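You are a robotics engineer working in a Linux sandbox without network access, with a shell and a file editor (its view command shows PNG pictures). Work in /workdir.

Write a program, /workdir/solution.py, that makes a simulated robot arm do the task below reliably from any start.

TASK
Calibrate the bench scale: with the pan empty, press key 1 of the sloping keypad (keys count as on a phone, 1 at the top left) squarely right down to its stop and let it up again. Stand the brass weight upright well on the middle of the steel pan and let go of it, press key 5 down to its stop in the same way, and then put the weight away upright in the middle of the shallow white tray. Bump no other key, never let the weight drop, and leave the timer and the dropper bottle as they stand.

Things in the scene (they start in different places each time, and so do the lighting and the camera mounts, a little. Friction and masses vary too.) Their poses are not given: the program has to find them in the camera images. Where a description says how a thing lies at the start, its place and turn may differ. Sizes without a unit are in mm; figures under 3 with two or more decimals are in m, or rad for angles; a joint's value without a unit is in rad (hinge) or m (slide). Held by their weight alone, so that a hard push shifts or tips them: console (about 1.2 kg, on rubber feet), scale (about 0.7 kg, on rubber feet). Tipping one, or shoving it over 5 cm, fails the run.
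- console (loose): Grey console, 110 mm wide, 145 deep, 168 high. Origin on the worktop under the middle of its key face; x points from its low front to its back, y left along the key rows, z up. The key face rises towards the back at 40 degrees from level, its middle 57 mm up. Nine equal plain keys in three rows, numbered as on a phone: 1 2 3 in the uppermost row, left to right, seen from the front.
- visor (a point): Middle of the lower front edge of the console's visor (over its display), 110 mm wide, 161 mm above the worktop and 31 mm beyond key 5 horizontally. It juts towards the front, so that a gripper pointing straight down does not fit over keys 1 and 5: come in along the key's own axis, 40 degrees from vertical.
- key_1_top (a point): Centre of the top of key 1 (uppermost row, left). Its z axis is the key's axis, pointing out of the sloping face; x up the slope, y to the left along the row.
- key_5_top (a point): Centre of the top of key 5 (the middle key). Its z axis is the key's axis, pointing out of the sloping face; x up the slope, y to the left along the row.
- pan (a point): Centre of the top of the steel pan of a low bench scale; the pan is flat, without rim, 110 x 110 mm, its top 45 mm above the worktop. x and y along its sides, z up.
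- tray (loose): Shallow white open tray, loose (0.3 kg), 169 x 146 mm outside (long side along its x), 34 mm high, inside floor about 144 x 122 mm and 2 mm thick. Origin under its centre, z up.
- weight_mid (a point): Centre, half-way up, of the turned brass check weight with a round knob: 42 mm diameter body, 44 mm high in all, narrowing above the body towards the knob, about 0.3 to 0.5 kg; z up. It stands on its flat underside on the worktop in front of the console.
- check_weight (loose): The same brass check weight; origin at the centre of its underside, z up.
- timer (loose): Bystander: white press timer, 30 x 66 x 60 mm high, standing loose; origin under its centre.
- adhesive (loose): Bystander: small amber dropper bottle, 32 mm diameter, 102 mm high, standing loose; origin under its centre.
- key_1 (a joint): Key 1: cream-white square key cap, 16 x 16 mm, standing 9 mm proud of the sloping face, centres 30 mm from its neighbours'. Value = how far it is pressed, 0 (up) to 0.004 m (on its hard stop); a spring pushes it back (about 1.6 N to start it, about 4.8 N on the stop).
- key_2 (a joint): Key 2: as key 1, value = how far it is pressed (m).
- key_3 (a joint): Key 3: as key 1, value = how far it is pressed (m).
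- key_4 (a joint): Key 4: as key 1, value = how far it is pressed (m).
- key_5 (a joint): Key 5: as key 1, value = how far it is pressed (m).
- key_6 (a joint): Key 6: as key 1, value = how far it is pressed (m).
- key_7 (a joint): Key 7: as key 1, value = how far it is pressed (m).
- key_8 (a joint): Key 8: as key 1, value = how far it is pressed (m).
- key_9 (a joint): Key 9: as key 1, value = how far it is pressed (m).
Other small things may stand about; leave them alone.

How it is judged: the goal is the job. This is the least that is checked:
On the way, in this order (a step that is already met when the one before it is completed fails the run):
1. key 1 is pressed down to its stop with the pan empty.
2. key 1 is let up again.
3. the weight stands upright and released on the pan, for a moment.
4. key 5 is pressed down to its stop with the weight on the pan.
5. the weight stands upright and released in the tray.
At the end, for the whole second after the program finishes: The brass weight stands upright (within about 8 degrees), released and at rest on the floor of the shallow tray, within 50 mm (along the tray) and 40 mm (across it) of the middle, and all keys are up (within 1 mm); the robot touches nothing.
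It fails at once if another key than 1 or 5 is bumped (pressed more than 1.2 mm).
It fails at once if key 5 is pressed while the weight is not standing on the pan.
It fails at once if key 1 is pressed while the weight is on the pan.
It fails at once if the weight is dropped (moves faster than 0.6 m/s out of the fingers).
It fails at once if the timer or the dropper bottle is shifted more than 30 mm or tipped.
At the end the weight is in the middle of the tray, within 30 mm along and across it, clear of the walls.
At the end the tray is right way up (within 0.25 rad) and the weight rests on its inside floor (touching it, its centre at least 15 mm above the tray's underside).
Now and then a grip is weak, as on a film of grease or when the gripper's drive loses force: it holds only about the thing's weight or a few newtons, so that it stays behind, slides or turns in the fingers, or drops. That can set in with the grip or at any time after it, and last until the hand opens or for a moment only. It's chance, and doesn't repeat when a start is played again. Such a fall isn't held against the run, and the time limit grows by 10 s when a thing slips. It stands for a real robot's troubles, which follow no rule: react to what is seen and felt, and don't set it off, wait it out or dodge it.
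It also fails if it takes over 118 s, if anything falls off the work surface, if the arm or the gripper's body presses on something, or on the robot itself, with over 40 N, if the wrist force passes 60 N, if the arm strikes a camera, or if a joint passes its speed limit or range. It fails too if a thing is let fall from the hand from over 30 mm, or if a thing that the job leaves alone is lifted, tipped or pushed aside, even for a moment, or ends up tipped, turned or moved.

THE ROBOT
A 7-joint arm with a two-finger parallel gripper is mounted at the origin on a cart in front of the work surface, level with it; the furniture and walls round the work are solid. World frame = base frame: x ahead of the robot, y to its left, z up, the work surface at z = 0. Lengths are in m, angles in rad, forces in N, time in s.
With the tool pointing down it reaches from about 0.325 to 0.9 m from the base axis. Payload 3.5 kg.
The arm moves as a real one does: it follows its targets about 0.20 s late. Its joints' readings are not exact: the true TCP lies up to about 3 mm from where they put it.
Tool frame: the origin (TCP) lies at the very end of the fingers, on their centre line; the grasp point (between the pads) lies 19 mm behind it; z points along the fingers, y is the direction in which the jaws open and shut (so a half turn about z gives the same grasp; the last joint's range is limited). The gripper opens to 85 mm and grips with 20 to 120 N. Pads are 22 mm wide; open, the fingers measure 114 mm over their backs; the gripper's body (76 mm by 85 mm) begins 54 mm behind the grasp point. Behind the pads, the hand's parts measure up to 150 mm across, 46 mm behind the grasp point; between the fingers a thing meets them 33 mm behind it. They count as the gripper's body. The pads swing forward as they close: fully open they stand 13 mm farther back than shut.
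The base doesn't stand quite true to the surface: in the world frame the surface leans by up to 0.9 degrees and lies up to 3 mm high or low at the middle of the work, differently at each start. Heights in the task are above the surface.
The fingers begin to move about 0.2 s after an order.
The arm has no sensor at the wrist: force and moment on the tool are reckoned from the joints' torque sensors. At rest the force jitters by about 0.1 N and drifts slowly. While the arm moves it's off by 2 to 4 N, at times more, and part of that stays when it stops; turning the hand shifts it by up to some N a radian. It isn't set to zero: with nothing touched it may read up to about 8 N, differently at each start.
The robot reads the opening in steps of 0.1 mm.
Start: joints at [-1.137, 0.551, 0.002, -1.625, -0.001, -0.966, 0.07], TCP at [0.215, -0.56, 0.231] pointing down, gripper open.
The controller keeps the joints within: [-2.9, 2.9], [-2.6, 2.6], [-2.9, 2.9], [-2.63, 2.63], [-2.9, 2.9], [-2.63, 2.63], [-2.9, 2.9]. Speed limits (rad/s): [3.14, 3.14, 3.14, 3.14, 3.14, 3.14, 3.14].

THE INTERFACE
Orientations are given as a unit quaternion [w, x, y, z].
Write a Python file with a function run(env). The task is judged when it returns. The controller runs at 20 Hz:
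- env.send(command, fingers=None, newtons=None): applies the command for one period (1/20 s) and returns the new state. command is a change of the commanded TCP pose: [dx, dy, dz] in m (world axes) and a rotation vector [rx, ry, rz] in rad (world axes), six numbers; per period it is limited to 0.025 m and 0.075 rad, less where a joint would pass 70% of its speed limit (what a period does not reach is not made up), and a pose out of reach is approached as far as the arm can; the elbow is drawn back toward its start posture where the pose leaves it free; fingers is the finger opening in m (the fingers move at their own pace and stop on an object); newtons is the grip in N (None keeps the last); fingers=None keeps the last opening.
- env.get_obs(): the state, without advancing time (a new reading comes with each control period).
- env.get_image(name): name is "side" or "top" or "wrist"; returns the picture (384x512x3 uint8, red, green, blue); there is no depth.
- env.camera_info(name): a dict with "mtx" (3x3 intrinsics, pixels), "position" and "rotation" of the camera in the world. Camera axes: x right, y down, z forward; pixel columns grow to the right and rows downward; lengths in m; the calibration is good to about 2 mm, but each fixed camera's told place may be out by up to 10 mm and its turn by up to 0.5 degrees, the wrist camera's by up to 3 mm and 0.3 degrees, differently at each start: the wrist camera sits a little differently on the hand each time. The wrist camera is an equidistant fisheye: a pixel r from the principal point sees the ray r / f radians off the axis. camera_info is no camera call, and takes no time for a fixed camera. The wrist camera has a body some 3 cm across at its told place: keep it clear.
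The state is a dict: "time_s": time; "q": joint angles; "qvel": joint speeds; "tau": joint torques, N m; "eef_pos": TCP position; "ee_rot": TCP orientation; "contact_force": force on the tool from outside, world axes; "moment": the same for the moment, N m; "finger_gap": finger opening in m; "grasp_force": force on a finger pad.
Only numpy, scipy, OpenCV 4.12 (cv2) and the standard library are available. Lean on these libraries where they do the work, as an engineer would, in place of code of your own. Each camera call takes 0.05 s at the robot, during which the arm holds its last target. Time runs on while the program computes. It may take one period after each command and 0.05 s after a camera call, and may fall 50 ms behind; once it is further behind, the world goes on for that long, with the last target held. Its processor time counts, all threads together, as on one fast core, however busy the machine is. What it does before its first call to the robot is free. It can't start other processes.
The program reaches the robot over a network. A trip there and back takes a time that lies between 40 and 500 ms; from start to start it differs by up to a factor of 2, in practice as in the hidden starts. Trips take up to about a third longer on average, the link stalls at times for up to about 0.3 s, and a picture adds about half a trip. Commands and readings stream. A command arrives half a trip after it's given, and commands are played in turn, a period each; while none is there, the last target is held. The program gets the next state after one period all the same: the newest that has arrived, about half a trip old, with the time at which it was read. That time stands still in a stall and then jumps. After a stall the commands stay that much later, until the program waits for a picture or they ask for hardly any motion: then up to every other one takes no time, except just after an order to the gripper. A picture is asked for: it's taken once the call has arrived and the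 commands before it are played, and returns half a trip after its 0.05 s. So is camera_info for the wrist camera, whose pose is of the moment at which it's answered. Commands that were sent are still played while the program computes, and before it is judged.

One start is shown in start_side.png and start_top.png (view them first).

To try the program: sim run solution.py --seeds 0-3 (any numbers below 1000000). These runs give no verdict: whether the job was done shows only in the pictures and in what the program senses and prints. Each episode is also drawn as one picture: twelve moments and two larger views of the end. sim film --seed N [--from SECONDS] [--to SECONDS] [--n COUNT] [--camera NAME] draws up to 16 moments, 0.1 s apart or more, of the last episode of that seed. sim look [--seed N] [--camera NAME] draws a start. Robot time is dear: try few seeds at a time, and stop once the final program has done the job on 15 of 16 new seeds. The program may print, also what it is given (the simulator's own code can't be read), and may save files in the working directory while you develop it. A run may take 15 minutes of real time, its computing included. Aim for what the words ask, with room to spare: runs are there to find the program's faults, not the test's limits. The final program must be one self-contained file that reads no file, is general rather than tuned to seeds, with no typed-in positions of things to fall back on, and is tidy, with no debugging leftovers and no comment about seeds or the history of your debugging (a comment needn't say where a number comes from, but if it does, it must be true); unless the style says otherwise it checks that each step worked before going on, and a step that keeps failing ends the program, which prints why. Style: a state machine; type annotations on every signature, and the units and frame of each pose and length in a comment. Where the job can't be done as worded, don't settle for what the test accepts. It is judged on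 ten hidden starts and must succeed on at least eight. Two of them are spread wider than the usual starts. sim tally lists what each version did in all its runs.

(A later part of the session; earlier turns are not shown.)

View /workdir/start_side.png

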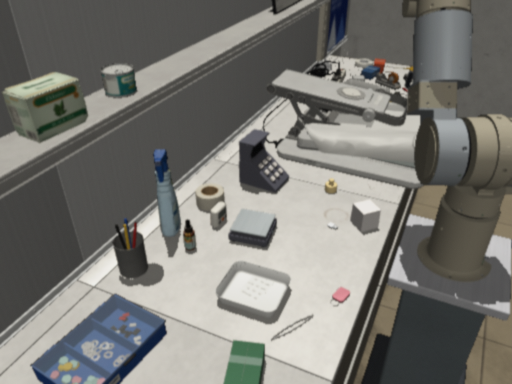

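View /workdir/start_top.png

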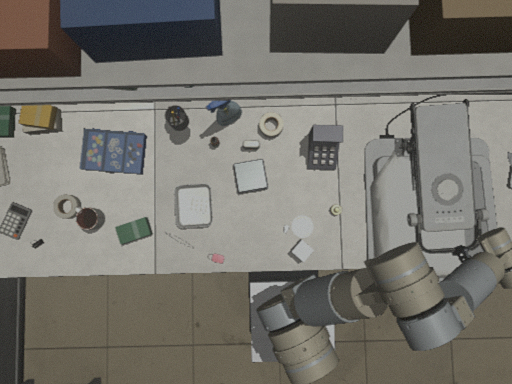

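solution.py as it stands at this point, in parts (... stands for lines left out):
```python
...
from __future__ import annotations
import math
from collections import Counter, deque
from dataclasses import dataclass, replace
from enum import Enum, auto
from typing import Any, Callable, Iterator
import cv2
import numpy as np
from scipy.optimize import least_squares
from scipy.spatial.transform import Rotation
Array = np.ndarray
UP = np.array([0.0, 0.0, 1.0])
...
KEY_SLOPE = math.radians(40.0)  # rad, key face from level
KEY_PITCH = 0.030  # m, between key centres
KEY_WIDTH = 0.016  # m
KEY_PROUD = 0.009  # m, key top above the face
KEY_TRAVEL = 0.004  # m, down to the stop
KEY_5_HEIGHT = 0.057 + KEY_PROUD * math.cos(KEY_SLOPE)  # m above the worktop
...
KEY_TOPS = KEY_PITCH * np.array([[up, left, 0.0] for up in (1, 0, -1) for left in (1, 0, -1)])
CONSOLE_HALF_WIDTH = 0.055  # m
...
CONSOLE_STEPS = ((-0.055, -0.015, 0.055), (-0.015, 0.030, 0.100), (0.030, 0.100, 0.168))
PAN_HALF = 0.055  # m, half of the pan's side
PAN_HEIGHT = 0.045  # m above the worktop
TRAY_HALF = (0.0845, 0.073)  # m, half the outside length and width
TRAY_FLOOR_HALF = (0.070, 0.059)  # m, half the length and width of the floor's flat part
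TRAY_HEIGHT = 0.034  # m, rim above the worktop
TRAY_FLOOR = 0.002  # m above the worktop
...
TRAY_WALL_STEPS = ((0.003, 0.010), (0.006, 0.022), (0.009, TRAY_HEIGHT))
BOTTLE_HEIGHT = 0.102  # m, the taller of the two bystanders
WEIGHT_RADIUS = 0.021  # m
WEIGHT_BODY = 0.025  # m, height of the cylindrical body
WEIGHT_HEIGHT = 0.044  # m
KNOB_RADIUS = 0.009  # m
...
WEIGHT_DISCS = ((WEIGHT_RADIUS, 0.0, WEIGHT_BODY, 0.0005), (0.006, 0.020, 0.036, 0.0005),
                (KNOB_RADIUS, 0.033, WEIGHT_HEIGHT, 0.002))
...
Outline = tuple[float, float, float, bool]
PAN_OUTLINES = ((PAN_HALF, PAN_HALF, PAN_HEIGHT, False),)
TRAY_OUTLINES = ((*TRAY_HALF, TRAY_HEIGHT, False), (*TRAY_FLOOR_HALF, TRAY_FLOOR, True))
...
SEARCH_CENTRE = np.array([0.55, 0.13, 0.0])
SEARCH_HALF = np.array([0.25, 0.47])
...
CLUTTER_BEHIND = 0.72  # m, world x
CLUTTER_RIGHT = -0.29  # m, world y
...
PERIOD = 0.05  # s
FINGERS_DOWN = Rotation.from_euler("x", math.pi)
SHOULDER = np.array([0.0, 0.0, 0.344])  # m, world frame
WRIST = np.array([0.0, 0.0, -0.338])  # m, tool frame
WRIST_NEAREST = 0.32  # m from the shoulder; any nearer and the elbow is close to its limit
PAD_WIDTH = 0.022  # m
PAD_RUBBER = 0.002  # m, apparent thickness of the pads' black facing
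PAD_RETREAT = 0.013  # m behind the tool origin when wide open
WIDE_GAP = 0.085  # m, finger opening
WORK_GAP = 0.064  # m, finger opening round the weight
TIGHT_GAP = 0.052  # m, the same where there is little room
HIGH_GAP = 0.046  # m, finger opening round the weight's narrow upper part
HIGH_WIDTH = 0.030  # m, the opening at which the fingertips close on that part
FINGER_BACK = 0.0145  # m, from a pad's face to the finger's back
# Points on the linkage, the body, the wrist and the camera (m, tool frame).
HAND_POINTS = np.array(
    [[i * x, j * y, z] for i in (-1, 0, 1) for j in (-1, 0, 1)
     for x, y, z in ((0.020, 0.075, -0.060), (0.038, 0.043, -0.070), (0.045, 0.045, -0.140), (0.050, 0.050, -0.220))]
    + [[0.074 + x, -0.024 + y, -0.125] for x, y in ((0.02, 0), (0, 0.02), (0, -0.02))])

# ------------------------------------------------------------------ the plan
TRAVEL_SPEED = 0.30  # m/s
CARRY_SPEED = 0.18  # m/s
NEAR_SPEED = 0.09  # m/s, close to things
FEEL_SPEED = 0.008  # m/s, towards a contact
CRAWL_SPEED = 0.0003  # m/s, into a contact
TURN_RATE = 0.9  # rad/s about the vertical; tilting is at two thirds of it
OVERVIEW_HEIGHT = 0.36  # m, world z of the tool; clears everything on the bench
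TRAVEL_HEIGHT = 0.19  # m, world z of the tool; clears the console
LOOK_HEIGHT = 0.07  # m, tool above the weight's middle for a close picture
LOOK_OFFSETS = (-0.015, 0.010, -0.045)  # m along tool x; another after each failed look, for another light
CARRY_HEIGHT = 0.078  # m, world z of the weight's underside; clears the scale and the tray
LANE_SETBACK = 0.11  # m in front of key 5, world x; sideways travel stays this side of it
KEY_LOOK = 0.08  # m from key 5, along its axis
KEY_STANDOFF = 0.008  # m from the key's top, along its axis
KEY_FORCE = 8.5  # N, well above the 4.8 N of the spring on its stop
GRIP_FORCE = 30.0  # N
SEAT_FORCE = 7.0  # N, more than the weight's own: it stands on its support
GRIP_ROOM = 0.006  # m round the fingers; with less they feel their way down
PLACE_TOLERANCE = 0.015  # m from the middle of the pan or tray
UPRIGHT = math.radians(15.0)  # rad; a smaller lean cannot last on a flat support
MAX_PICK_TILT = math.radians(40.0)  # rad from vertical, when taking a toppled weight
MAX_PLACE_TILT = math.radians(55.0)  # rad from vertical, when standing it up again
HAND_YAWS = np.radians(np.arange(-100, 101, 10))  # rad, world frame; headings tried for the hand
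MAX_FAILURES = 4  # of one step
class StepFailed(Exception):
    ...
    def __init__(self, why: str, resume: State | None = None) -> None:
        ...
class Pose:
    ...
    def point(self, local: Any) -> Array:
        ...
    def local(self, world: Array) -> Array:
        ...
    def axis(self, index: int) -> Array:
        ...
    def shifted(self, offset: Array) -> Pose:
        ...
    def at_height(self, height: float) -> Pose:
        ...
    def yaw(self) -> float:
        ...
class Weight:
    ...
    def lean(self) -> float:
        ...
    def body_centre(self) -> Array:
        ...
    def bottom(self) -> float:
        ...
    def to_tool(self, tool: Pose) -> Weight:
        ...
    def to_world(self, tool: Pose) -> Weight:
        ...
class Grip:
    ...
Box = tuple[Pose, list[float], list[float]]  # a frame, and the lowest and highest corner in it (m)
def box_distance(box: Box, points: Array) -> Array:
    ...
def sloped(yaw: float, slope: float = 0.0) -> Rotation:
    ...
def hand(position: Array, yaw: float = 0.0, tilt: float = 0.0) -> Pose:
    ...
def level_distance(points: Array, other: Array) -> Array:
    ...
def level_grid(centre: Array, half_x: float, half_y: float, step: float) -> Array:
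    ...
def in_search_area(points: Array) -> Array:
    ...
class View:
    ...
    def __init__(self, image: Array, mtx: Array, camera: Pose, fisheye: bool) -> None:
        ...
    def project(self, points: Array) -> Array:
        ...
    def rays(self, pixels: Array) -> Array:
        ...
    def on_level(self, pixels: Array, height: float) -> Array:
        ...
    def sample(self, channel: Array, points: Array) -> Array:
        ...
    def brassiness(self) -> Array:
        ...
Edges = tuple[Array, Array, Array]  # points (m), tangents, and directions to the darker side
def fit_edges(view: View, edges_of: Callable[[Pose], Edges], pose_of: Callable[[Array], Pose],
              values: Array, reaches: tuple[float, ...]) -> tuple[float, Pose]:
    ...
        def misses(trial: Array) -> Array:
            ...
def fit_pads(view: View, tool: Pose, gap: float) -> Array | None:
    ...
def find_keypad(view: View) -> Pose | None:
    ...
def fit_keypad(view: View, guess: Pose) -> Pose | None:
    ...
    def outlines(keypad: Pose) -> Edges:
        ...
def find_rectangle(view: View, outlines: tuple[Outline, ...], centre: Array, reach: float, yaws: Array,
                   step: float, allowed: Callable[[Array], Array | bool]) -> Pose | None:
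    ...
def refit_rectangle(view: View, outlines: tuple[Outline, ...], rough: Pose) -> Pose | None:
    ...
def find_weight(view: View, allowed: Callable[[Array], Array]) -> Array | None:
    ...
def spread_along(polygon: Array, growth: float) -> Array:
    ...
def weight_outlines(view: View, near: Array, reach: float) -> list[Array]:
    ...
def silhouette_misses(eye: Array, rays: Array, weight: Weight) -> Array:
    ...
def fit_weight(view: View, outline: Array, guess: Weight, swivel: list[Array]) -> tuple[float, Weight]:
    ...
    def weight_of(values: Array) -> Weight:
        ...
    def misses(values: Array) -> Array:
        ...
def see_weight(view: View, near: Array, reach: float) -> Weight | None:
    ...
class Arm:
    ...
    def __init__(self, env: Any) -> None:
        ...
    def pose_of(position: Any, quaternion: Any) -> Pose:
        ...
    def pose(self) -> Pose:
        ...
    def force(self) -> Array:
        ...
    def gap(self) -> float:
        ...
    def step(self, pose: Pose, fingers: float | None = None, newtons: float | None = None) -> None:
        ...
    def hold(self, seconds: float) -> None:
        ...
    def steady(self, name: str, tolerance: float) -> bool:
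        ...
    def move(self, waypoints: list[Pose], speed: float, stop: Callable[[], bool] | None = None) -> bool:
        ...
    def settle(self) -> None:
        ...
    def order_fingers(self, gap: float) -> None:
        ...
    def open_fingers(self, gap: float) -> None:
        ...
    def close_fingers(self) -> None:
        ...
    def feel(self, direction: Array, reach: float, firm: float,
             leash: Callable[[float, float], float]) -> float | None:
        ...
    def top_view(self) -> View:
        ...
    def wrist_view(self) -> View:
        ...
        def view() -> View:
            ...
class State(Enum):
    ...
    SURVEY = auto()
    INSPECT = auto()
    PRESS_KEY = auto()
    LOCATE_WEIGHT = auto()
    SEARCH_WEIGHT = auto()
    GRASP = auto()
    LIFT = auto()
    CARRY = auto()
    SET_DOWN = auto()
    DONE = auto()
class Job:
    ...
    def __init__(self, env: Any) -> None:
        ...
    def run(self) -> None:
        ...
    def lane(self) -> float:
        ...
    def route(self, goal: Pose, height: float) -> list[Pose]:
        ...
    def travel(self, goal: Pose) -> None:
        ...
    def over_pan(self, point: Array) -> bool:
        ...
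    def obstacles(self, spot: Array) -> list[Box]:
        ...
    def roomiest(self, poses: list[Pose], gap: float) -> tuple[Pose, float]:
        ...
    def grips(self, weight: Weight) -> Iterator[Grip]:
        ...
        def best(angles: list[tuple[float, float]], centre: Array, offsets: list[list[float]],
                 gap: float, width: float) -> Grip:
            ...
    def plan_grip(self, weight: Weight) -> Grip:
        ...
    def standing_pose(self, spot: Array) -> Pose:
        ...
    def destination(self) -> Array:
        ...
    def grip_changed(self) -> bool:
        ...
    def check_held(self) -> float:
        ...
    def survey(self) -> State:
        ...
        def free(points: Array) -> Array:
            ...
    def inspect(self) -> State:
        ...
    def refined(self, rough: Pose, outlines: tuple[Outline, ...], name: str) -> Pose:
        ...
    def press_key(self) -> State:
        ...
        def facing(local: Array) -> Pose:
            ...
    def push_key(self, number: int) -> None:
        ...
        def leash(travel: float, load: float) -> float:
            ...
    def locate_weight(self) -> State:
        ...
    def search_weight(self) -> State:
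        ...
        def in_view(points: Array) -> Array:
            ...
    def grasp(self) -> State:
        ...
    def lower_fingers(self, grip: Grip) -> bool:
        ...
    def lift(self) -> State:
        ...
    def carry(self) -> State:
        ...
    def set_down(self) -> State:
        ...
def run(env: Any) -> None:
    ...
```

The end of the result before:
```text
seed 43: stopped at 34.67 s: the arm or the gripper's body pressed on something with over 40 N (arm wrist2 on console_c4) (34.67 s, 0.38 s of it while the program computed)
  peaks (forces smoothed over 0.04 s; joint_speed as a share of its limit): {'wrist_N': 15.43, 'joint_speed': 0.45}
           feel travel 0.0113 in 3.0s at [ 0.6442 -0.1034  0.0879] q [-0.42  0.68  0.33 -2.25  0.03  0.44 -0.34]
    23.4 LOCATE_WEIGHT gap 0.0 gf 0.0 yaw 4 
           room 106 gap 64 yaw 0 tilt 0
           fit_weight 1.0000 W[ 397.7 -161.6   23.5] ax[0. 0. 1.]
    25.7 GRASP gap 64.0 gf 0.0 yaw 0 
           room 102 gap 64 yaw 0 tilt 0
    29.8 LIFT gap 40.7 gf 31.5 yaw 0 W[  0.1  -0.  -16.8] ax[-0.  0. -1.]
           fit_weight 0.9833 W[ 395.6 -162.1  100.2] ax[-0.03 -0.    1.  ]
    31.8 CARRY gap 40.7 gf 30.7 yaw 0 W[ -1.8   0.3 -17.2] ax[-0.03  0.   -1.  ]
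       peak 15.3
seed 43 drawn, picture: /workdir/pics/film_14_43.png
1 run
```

```bash
cd /workdir; python3 - <<'E'
s=open('solution.py').read()
a=s.index('HAND_POINTS = ');b=s.index('    + [[0.074')
s=s[:a]+'''HAND_POINTS = np.array(
    [[i * x, j * y, z] for i in (-1, 0, 1) for j in (-1, 0, 1)
     for x, y, z in ((0.020, 0.075, -0.060), (0.038, 0.043, -0.070), (0.045, 0.045, -0.140),
                     (0.050, 0.050, -0.220), (0.070, 0.070, -0.280), (0.090, 0.090, -0.340))]
'''+s[b:]
open('solution.py','w').write(s)
E
sed -i 's/,0\.3,0)/,1.3,0)/; s/,0\.3,-1\.0/,1.3,-1.0/' fB.py; cat solution.py wrap.py fB.py > dev.py; sim run dev.py --seeds 43 | sed -n '1,2p;24,$p' | grep -v 'fit_weight 0.[0-6]'
```

```text
seed 43: ran (107.38 s, 0.92 s of it while the program computed)
  peaks (forces smoothed over 0.04 s; joint_speed as a share of its limit): {'wrist_N': 19.33, 'joint_speed': 0.49}
    29.5 LIFT gap 40.7 gf 31.5 yaw 0 W[  0.1  -0.  -16.8] ax[-0.  0. -1.]
           fit_weight 0.9833 W[ 395.6 -162.   100. ] ax[-0.02 -0.    1.  ]
    31.4 CARRY gap 40.7 gf 30.7 yaw 0 W[ -1.7   0.3 -17.1] ax[-0.03  0.   -1.  ]
           room 94 gap 64 yaw 0 tilt 0
    41.4 s, CARRY: the weight has slipped out of the fingers.
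    41.4 SEARCH_WEIGHT gap 0.0 gf 0.0 yaw 0 
           find_weight [ 0.436 -0.125  0.022]
    43.8 LOCATE_WEIGHT gap 85.0 gf 0.0 yaw 0 
           room 76 gap 64 yaw 0 tilt 0
           fit_weight 1.0000 W[ 433.1 -117.5   19.9] ax[ 0.18  0.83 -0.54]
           fit_weight 1.0000 W[ 433.1 -117.5   19.9] ax[ 0.18  0.83 -0.54]
    46.5 GRASP gap 64.0 gf 0.0 yaw 0 
           room 26 gap 64 yaw 78 tilt -40
    52.2 LIFT gap 40.8 gf 32.8 yaw 78 W[ 10.1   0.  -13.1] ax[ 0.99 -0.   -0.13]
           fit_weight 0.9833 W[ 433.5 -115.4   91.9] ax[ 0.18  0.83 -0.53]
    54.2 CARRY gap 40.6 gf 32.5 yaw 78 W[ 14.9   0.2 -10.2] ax[ 0.99 -0.   -0.14]
           room 34 gap 64 yaw 30 tilt 55
           fit_weight 0.9667 W[571.9 321.4 104.9] ax[0.4  0.23 0.89]
    61.7 SET_DOWN gap 40.6 gf 32.6 yaw 30 W[ 15.2   0.  -11.3] ax[ 0.99 -0.   -0.13]
           feel travel 0.0074 in 2.1s at [0.5734 0.322  0.0595] q [ 0.56  0.95  0.07 -2.31  0.11  1.09 -0.05]
    67.1 LOCATE_WEIGHT gap 64.0 gf 0.0 yaw 30 
           room 100 gap 64 yaw 10 tilt 0
           fit_weight 1.0000 W[567.9 316.7  66.2] ax[0. 0. 1.]
    70.6 PRESS_KEY gap 64.0 gf 0.0 yaw 10 
           fit_edges 0.9167 P[ 622.2 -135.1   71.2] yaw 4.0
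           fit_keypad P[ 622.2 -135.1   71.2] yaw 4.0
           feel travel 0.0114 in 2.3s at [ 0.624  -0.1351  0.0688] q [-0.55  0.71  0.39 -2.29  0.    0.49 -0.4 ]
    83.6 LOCATE_WEIGHT gap 0.0 gf 0.0 yaw 4 
           room 90 gap 64 yaw 0 tilt 0
           fit_weight 1.0000 W[567.9 316.6  67.1] ax[0. 0. 1.]
    86.9 GRASP gap 64.0 gf 0.0 yaw 0 
           room 90 gap 64 yaw 0 tilt 0
           room 93 gap 52 yaw 0 tilt 0
           room 108 gap 46 yaw 0 tilt 0
    90.8 LIFT gap 30.9 gf 25.8 yaw 0 W[0.  0.  9.2] ax[ 0.  0. -1.]
           fit_weight 0.7167 W[566.3 316.3  99.7] ax[-0.03  0.    1.  ]
    92.4 CARRY gap 30.8 gf 24.5 yaw 0 W[-1.4  0.1  9.3] ax[-0.03  0.   -1.  ]
           room 27 gap 64 yaw 0 tilt 0
           fit_weight 0.7167 W[441.  114.   53.6] ax[-0.04  0.    1.  ]
    96.1 SET_DOWN gap 30.8 gf 24.5 yaw 0 W[-1.8  0.3 10.5] ax[-0.04  0.   -1.  ]
           feel travel 0.0133 in 4.3s at [0.4426 0.1142 0.0329] q [ 0.4   0.73 -0.08 -2.1   0.16 -0.32  0.19]
    104.3 LOCATE_WEIGHT gap 64.0 gf 0.0 yaw -0 
           room 25 gap 64 yaw -40 tilt -0
           room 24 gap 52 yaw 10 tilt 0
           room 33 gap 46 yaw 0 tilt 0
           fit_weight 1.0000 W[443.  113.9  22.9] ax[0. 0. 1.]
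    105.6 s: keys 1 and 5 pressed, and the weight stands in the tray.
       peak 16.4   peak 11.7   peak 16.4   peak 21.4
seed 43 drawn, picture: /workdir/pics/film_15_43.png
1 run
```

View /workdir/pics/film_15_43.png

```bash
cd /workdir; sed -n '/^class Job/,$p' solution.py; awk 'length>120' solution.py; python3 -m pyflakes solution.py
```

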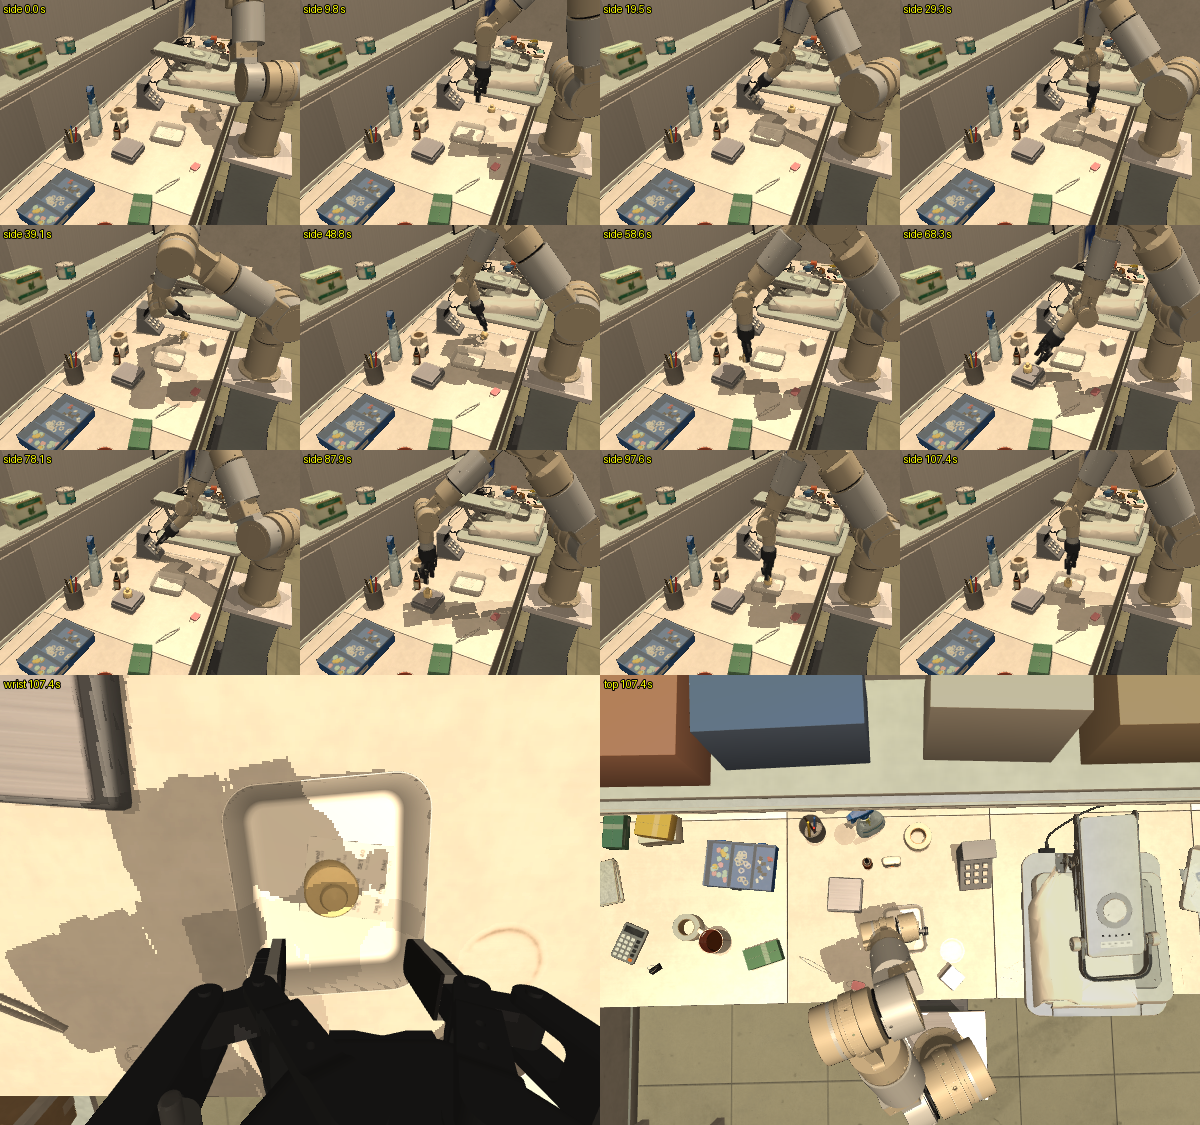

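```text
class Job:
    """The state machine: each state's method checks its own effect and names the next state."""

    keypad: Pose  # world frame
    pan: Pose  # world frame
    tray: Pose  # world frame
    weight: Weight  # world frame, where it was last seen or left
    held: Weight  # tool frame, while it is in the fingers
    held_gap: float  # m, finger opening on it
    support: float  # m, world z of what it is about to be set down on

    def __init__(self, env: Any) -> None:
        self.arm = Arm(env)
        self.keys_to_press = [1, 5]
        self.failures: Counter[State] = Counter()
        self.steps = {
            State.SURVEY: self.survey, State.INSPECT: self.inspect, State.PRESS_KEY: self.press_key,
            State.LOCATE_WEIGHT: self.locate_weight, State.SEARCH_WEIGHT: self.search_weight,
            State.GRASP: self.grasp, State.LIFT: self.lift, State.CARRY: self.carry,
            State.SET_DOWN: self.set_down}

    def run(self) -> None:
        """Step through the states until the job is done or one of them keeps failing."""
        state, grasps = State.SURVEY, 0
        while state is not State.DONE:
            grasps += state is State.GRASP
            if grasps > 2 * MAX_FAILURES:
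                print("Giving up: the weight does not stay where it is put.")
                return
            try:
                state = self.steps[state]()
            except StepFailed as failure:
                self.failures[state] += 1
                print(f"{self.arm.state['time_s']:.1f} s, {state.name}: {failure}.")
                if self.failures[state] >= MAX_FAILURES:
                    print(f"Giving up: {state.name} failed {MAX_FAILURES} times.")
                    return
                state = failure.resume or state
        print(f"{self.arm.state['time_s']:.1f} s: keys 1 and 5 pressed, and the weight stands in the tray.")

    # ---- planning
    def lane(self) -> float:
        """World x (m) up to which sideways travel is clear of the console and the bystanders."""
        return min(self.keypad.position[0] - LANE_SETBACK, SEARCH_CENTRE[0] - 0.04)

    def route(self, goal: Pose, height: float) -> list[Pose]:
        """Waypoints to goal by way of the lane, crossing fingers down at world z = height (m)."""
        ends = [hand(pose.position, pose.yaw()).at_height(height) for pose in (self.arm.target, goal)]
        if level_distance(ends[0].position, ends[1].position) < 0.08:
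            return [*ends, goal]
        in_lane = [end.shifted(np.array([min(0.0, self.lane() - end.position[0]), 0.0, 0.0])) for end in ends]
        return [ends[0], *in_lane, ends[1], goal]

    def travel(self, goal: Pose) -> None:
        """Take the empty hand to goal (world frame), above a weight standing on the pan."""
        height = max(goal.position[2], PAN_HEIGHT + WEIGHT_HEIGHT + 0.04)
        if level_distance(self.arm.target.position, goal.position) < 0.03:
            height = goal.position[2]
        self.arm.move(self.route(goal, max(height, self.arm.target.position[2])), TRAVEL_SPEED)

    def over_pan(self, point: Array) -> bool:
        """Whether a point (m, world frame) lies above the pan."""
        return bool(np.all(np.abs(self.pan.local(point)[:2]) < PAN_HALF))

    def obstacles(self, spot: Array) -> list[Box]:
        """The things that stand round a spot (m, world frame), as boxes."""
        console = Pose(self.keypad.position - KEY_5_HEIGHT * UP, sloped(self.keypad.yaw()))
        (outer_x, outer_y), (inner_x, inner_y) = TRAY_HALF, TRAY_FLOOR_HALF
        boxes = [(console, [front, -CONSOLE_HALF_WIDTH, 0], [back, CONSOLE_HALF_WIDTH, top])
                 for front, back, top in CONSOLE_STEPS]
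        for tray in (self.tray, Pose(self.tray.position, sloped(self.tray.yaw() + math.pi))):
            for flare, top in TRAY_WALL_STEPS:
                boxes += [(tray, [inner_x + flare, -outer_y, 0], [outer_x, outer_y, top]),
                          (tray, [-outer_x, inner_y + flare, 0], [outer_x, outer_y, top])]
        if not self.over_pan(spot):
            boxes.append((self.pan, [-PAN_HALF, -PAN_HALF, 0], [PAN_HALF, PAN_HALF, PAN_HEIGHT]))
        return boxes

    def roomiest(self, poses: list[Pose], gap: float) -> tuple[Pose, float]:
        """The tool pose (world frame) with most room and least turning, and that room (m).

        The fingers are taken to be open by up to gap (m).
        """
        margin = 0.025  # m of room that is enough
        fingers = [[x, side * across * (gap / 2 + back), z] for x in (-PAD_WIDTH / 2, PAD_WIDTH / 2)
                   for side in (-1, 1) for across in (0.5, 0.75, 1.0)
                   for back, z in ((FINGER_BACK / 2, -0.004), (FINGER_BACK, -0.018))]
        points = np.array([pose.point(np.vstack([fingers, HAND_POINTS])) for pose in poses])
        world = Pose(np.zeros(3), sloped(0.0))
        clutter = [(world, [CLUTTER_BEHIND, -2, 0], [2, 2, 0.3]), (world, [-2, -2, 0], [2, CLUTTER_RIGHT, 0.2])]
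        boxes = self.obstacles(poses[0].position)
        if poses[0].axis(2)[2] > -math.cos(UPRIGHT):  # a leaning hand could reach the bystanders
            boxes.append((world, [max(poses[0].position[0] + 0.06, self.lane() + 0.08), -2, 0], [2, 2, BOTTLE_HEIGHT]))
        room = np.min([box_distance(box, points).min(axis=1) for box in boxes], axis=0)
        leeway = np.array([box_distance(box, points).min(axis=1) for box in clutter])
        wrists = np.array([np.linalg.norm(pose.point(WRIST) - SHOULDER) for pose in poses])
        yaws = np.array([pose.yaw() for pose in poses])
        cost = (np.sum(np.maximum(margin - np.vstack([room, leeway]), 0.0) ** 2, axis=0)
                + np.maximum(WRIST_NEAREST - wrists, 0.0) ** 2
                + 2e-5 * yaws ** 2 + 1e-5 * (yaws - self.arm.target.yaw()) ** 2)
        best = int(np.argmin(cost))
        return poses[best], float(room[best])

    def grips(self, weight: Weight) -> Iterator[Grip]:
        """Ways of taking the weight (world frame), the soundest first.

        A standing weight is taken by its body, or in a tight place by its upper part. A toppled one
        is taken across its body, with the hand leaning towards the knob as far as there is room.
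        """
        lean = weight.lean()
        if lean < UPRIGHT:
            choices = [[(yaw, 0.0) for yaw in HAND_YAWS]]
        else:
            headings = [(math.atan2(sign * weight.axis[1], sign * weight.axis[0]), sign) for sign in (1.0, -1.0)]
            choices = [[(yaw, -sign * tilt) for yaw, sign in headings if abs(yaw) < 2.0]
                       for tilt in np.linspace(min(lean, MAX_PICK_TILT), 0.0, 5)]

        def best(angles: list[tuple[float, float]], centre: Array, offsets: list[list[float]],
                 gap: float, width: float) -> Grip:
            poses = [hand(centre, yaw, tilt) for yaw, tilt in angles]
            pose, room = self.roomiest([Pose(p.point(offset), p.rotation) for p in poses for offset in offsets], gap)
            return Grip(pose, gap, width, room)

        depth = 0.0075 + 0.005 * math.sin(lean)  # m, from the body's centre to the tool origin
        for choice in choices:
            for opening in (WORK_GAP, TIGHT_GAP):
                yield best(choice, weight.body_centre(), [[0.0, 0.0, depth]], opening, 2 * WEIGHT_RADIUS)
        if lean < UPRIGHT:
            yield best(choices[0], weight.middle + WEIGHT_HEIGHT / 2 * UP, [[0.0, 0.0, 0.013]], HIGH_GAP, HIGH_WIDTH)
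        else:  # off centre, so that one finger rolls it away from a wall on the way down
            wedge = best(choices[-1], weight.body_centre(), [[0.0, side * 0.016, depth] for side in (-1, 1)],
                         WORK_GAP, 2 * WEIGHT_RADIUS)
            yield replace(wedge, room=min(wedge.room, GRIP_ROOM))

    def plan_grip(self, weight: Weight) -> Grip:
        """The first way of taking the weight (world frame) that has room enough, else the roomiest."""
        tight = []
        for grip in self.grips(weight):
            if grip.room > GRIP_ROOM:
                return grip
            tight.append(grip)
        return max(tight, key=lambda grip: grip.room)

    def standing_pose(self, spot: Array) -> Pose:
        """Tool pose (world frame) that stands the held weight on spot (m, world frame)."""
        tilt = math.atan2(self.held.axis[0], -self.held.axis[2])
        tilt = float(np.clip(tilt, -MAX_PLACE_TILT, MAX_PLACE_TILT)) if abs(tilt) > UPRIGHT else 0.0
        poses = []
        for yaw in HAND_YAWS:
            pose = hand(spot, yaw, tilt)
            weight = self.held.to_world(pose)
            poses.append(pose.shifted(spot - np.append(weight.body_centre()[:2], weight.bottom())))
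        return self.roomiest(poses, WORK_GAP)[0]

    def destination(self) -> Array:
        """Middle of the pan, or after the last key of the tray's floor (m, world frame)."""
        return self.pan.point(PAN_HEIGHT * UP) if self.keys_to_press else self.tray.point(TRAY_FLOOR * UP)

    # ---- watching the weight in the fingers
    def grip_changed(self) -> bool:
        """Whether the fingers have closed further since the weight was last checked."""
        return self.arm.gap() < self.held_gap - 0.004

    def check_held(self) -> float:
        """Look at the weight in the fingers; returns how far (m) it has moved in them."""
        noticed, before, earlier_gap = self.held.to_world(self.arm.pose()), self.held, self.held_gap
        view, tool = self.arm.wrist_view(), self.arm.pose()
        self.held_gap = self.arm.gap()
        if self.held_gap < 0.008:
            self.weight = Weight(np.append(noticed.middle[:2], WEIGHT_HEIGHT / 2), UP)
            raise StepFailed("the weight has slipped out of the fingers", State.SEARCH_WEIGHT)
        if self.held_gap < earlier_gap - 0.004:  # it has slid down to its narrow part
            self.held = Weight(np.array([0.0, 0.0, WEIGHT_HEIGHT / 4]), -UP)
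        expected = self.held.to_world(tool)
        for outline in weight_outlines(view, expected.middle, 0.02):
            share, seen = fit_weight(view, outline, expected, [tool.axis(1)])
            if share > 0.6 and abs(seen.to_tool(tool).middle[1]) < 0.006:
                self.held = seen.to_tool(tool)
                break
        return float(np.linalg.norm(self.held.middle - before.middle))

    # ---- states
    def survey(self) -> State:
        """Find everything roughly in the top picture."""
        view = self.arm.top_view()
        keypad = find_keypad(view)
        if keypad is None:
            raise StepFailed("the keypad is not to be seen")
        console = keypad.position + sloped(keypad.yaw()).apply([0.025, 0.0, 0.0])  # m, its middle

        def free(points: Array) -> Array:
            return in_search_area(points) & (level_distance(points, console) > 0.10)

        search = SEARCH_CENTRE, float(np.hypot(*SEARCH_HALF))
        tray = find_rectangle(view, TRAY_OUTLINES, *search, np.radians(np.arange(-90, 90, 4)), 0.003, free)
        if tray is None:
            raise StepFailed("the tray is not to be seen")
        pan = find_rectangle(view, PAN_OUTLINES, *search, np.radians(np.arange(-44, 45, 4)), 0.003,
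                             lambda points: free(points) & (level_distance(points, tray.position) > 0.11))
        if pan is None:
            raise StepFailed("the scale is not to be seen")
        before = keypad.position * [1.0, 1.0, 0.0] + [-0.14, 0.0, WEIGHT_HEIGHT / 2]  # m, before the console
        middle = find_weight(view, lambda points: (points[..., 0] < keypad.position[0])
                             & (level_distance(points, before) < 0.24) & (points[..., 1] > CLUTTER_RIGHT))
        self.keypad, self.tray, self.pan = keypad, tray, pan
        self.weight = Weight(before if middle is None else middle, UP)
        raised = self.arm.target.at_height(OVERVIEW_HEIGHT)
        self.arm.move([raised, hand(before).at_height(OVERVIEW_HEIGHT)], TRAVEL_SPEED)
        return State.INSPECT

    def inspect(self) -> State:
        """Refine the pan and the tray from close wrist pictures."""
        self.pan = self.refined(self.pan, PAN_OUTLINES, "pan")
        self.tray = self.refined(self.tray, TRAY_OUTLINES, "tray")
        return State.PRESS_KEY

    def refined(self, rough: Pose, outlines: tuple[Outline, ...], name: str) -> Pose:
        """Frame of the pan or the tray as seen from above its rough one, from up to three viewpoints."""
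        for setback, height in ((0.05, 0.22), (0.10, 0.26), (0.0, 0.32)):  # m
            position = np.array([max(rough.position[0] - setback, 0.36), rough.position[1] - 0.02, height])
            self.arm.move([hand(position)], TRAVEL_SPEED)
            pose = refit_rectangle(self.arm.wrist_view(), outlines, rough)
            if pose is not None:
                return pose
        raise StepFailed(f"the {name} is not where the top picture showed it")

    def press_key(self) -> State:
        """Look at the keys, come in along the next one's axis, press it and withdraw."""
        arm, number = self.arm, self.keys_to_press[0]

        def facing(local: Array) -> Pose:
            return hand(self.keypad.point(local), self.keypad.yaw(), KEY_SLOPE)

        before = hand(self.keypad.point(2 * KEY_LOOK * UP), self.keypad.yaw()).at_height(TRAVEL_HEIGHT)
        arm.order_fingers(WIDE_GAP)
        arm.move([*self.route(before, max(TRAVEL_HEIGHT, arm.target.position[2]))[:-2], before,
                  facing(KEY_LOOK * UP)], TRAVEL_SPEED)
        try:
            keypad = fit_keypad(arm.wrist_view(), self.keypad)
            if keypad is None:
                raise StepFailed("the keys are not recognised")
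            if number == 1:  # the top camera's error is the same for the keypad and the weight
                error = (keypad.position - self.keypad.position) * [1.0, 1.0, 0.0]
                self.weight = Weight(self.weight.middle + error, UP)
            self.keypad, top = keypad, KEY_TOPS[number - 1]
            arm.order_fingers(0.0)
            arm.move([facing(top + 0.04 * UP), facing(top + KEY_STANDOFF * UP)], NEAR_SPEED)
            self.push_key(number)
        finally:
            arm.move([arm.target.shifted(0.04 * self.keypad.axis(2)), before], CARRY_SPEED)
        self.keys_to_press.pop(0)
        return State.LOCATE_WEIGHT

    def push_key(self, number: int) -> None:
        """From the standoff: briskly through the key's travel, creep on to its stop, and back."""
        arm, inward = self.arm, -self.keypad.axis(2)
        brisk, creep = KEY_TRAVEL - 0.0007, 0.0006  # m that the command may lead the fingertips
        touch = KEY_STANDOFF  # m of travel to the key's top: as seen, unless it is felt sooner

        def leash(travel: float, load: float) -> float:
            nonlocal touch
            touch = min(touch, travel) if load > 1.5 else KEY_STANDOFF
            return max(travel + creep, min(travel, touch) + brisk)

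        arm.settle()
        if arm.gap() > 0.002:
            raise StepFailed("the fingers are not shut")
        standoff, zero = arm.target, arm.force()
        travel = arm.feel(inward, KEY_STANDOFF + KEY_PROUD + 0.001, KEY_FORCE, leash)
        arm.hold(0.3)
        arm.move([standoff], NEAR_SPEED)
        arm.settle()
        if travel is None or travel < KEY_STANDOFF - 0.003:
            raise StepFailed(f"the stop of key {number} was not felt where it should be")
        if (zero - arm.force()) @ inward > KEY_FORCE / 2:
            raise StepFailed(f"key {number} is still loaded")

    def locate_weight(self) -> State:
        """Look at the weight from close by, and decide what comes next."""
        rough = self.weight.middle
        if self.over_pan(rough):
            rough = np.append(rough[:2], PAN_HEIGHT + WEIGHT_HEIGHT / 2)
        yaw = self.plan_grip(Weight(rough, UP)).pose.yaw()
        self.arm.order_fingers(WORK_GAP)
        ahead = LOOK_OFFSETS[self.failures[State.LOCATE_WEIGHT] % len(LOOK_OFFSETS)]
        self.travel(hand(rough + sloped(yaw).apply([ahead, 0.0, LOOK_HEIGHT]), yaw))
        weight = see_weight(self.arm.wrist_view(), rough, 0.06)
        if weight is None:
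            raise StepFailed("the weight is not where it was expected", State.SEARCH_WEIGHT)
        self.weight, goal = weight, self.destination()
        if (weight.lean() < UPRIGHT and level_distance(weight.middle, goal) < PLACE_TOLERANCE
                and abs(weight.bottom() - goal[2]) < 0.02):
            return State.PRESS_KEY if self.keys_to_press else State.DONE
        return State.GRASP

    def search_weight(self) -> State:
        """Look for the weight from well above, and at what it may have knocked in falling."""
        last = self.weight.middle
        height = 0.24 if self.failures[State.SEARCH_WEIGHT] == 0 else OVERVIEW_HEIGHT  # m, world z
        position = np.array([np.clip(last[0] - 0.05, 0.38, self.lane()), max(last[1], CLUTTER_RIGHT + 0.12), height])
        self.arm.order_fingers(WIDE_GAP)
        self.travel(hand(position))
        view = self.arm.wrist_view()
        if level_distance(self.tray.position, last) < 0.15:
            self.tray = refit_rectangle(view, TRAY_OUTLINES, self.tray) or self.tray
        if level_distance(self.pan.position, last) < 0.12:
            self.pan = refit_rectangle(view, PAN_OUTLINES, self.pan) or self.pan

        def in_view(points: Array) -> Array:
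            inside = np.all(np.abs(view.project(points) - view.centre) < view.centre - 20, axis=-1)
            return inside & (points[..., 0] < CLUTTER_BEHIND)

        middle = find_weight(view, in_view)
        if middle is None:
            raise StepFailed("the weight is not to be seen")
        self.weight = Weight(middle, UP)
        return State.LOCATE_WEIGHT

    def grasp(self) -> State:
        """Lower the open fingers round the weight and close them."""
        arm, grip = self.arm, self.plan_grip(self.weight)
        above = grip.pose.shifted(-0.055 * grip.pose.axis(2))
        arm.order_fingers(grip.open_gap)
        arm.move([above], NEAR_SPEED)
        if not self.lower_fingers(grip):
            arm.move([above], NEAR_SPEED)
            raise StepFailed("the fingers met something on the way down", State.SEARCH_WEIGHT)
        arm.close_fingers()
        gap = arm.gap()
        if abs(gap - grip.width) > 0.006:
            arm.open_fingers(max(grip.open_gap, gap))
            arm.move([above], NEAR_SPEED)
            raise StepFailed(f"the fingers closed to {gap * 1000:.0f} mm, not on the weight", State.LOCATE_WEIGHT)
        held = self.weight.to_tool(arm.pose())
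        self.held, self.held_gap = Weight(held.middle * [1.0, 0.0, 1.0], held.axis), arm.gap()
        return State.LIFT

    def lower_fingers(self, grip: Grip) -> bool:
        """Go on to the grip's pose, by feel where there is little room; False if obstructed."""
        arm, inward = self.arm, grip.pose.axis(2)
        if grip.room > GRIP_ROOM:
            if (arm.pose().rotation * grip.pose.rotation.inv()).magnitude() > 0.2:
                arm.settle()
            arm.move([grip.pose], NEAR_SPEED)
        else:
            depth = max(TRAY_HEIGHT + 0.012 - grip.pose.position[2], 0.012)  # m, from above the tray's rim
            arm.move([grip.pose.shifted(-depth * inward)], NEAR_SPEED)
            arm.settle()
            travel = arm.feel(inward, depth - 0.001, SEAT_FORCE * 2, lambda done, _: min(done + 0.003, depth))
            if travel is not None:
                arm.step(arm.pose())
                return travel > depth - 0.006
        arm.settle()
        return True

    def lift(self) -> State:
        """Raise the weight and see that it came along; if it slid, put it back for a new grip."""
        arm, origin = self.arm, self.weight
        height = max(CARRY_HEIGHT, origin.bottom() + 0.03)  # m, world z of its underside
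        rise = height - self.held.to_world(arm.target).bottom()
        arm.move([arm.target.shifted(rise * UP)], NEAR_SPEED, self.grip_changed)
        slide = self.check_held()
        if slide > 0.007 and origin.lean() < UPRIGHT:
            print(f"{arm.state['time_s']:.1f} s, LIFT: the weight slid {slide * 1000:.0f} mm; putting it back.")
            self.support = origin.bottom()
            return State.SET_DOWN
        return State.CARRY

    def carry(self) -> State:
        """Take the weight to just above its destination; a toppled one is stood on the pan first."""
        arm = self.arm
        toppled = -self.held.axis[2] < math.cos(2 * UPRIGHT)
        spot = self.pan.point(PAN_HEIGHT * UP) if toppled else self.destination()
        pose = self.standing_pose(spot)
        height = pose.position[2] + CARRY_HEIGHT - spot[2]  # m, world z of the tool
        arrived = arm.move(self.route(pose.shifted(0.03 * UP), height), CARRY_SPEED, self.grip_changed)
        self.check_held()
        if not arrived:
            raise StepFailed("the weight slid, but is still in the fingers")
        self.support = spot[2]
        return State.SET_DOWN

    def set_down(self) -> State:
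        """Lower the weight until its support is felt, let go and rise clear of it."""
        arm = self.arm
        standoff = 0.011  # m, for the worktop's lean and the errors in height
        clearance = self.held.to_world(arm.target).bottom() - self.support
        if clearance > standoff:
            arm.move([arm.target.shifted((standoff - clearance) * UP)], NEAR_SPEED, self.grip_changed)
        arm.settle()
        if self.grip_changed():
            self.check_held()
            raise StepFailed("the weight slid, but is still in the fingers")
        if arm.feel(-UP, 2.5 * standoff, SEAT_FORCE, lambda travel, _: travel + 0.0017) is None:
            raise StepFailed("nothing was felt under the weight", State.CARRY)
        seated = arm.pose()
        arm.step(seated)
        self.weight = Weight(self.held.to_world(seated).middle, UP)
        arm.open_fingers(WORK_GAP)
        arm.move([seated.shifted(-0.055 * seated.axis(2))], NEAR_SPEED)
        return State.LOCATE_WEIGHT


def run(env: Any) -> None:
    """Do the job."""
    Job(env).run()
```

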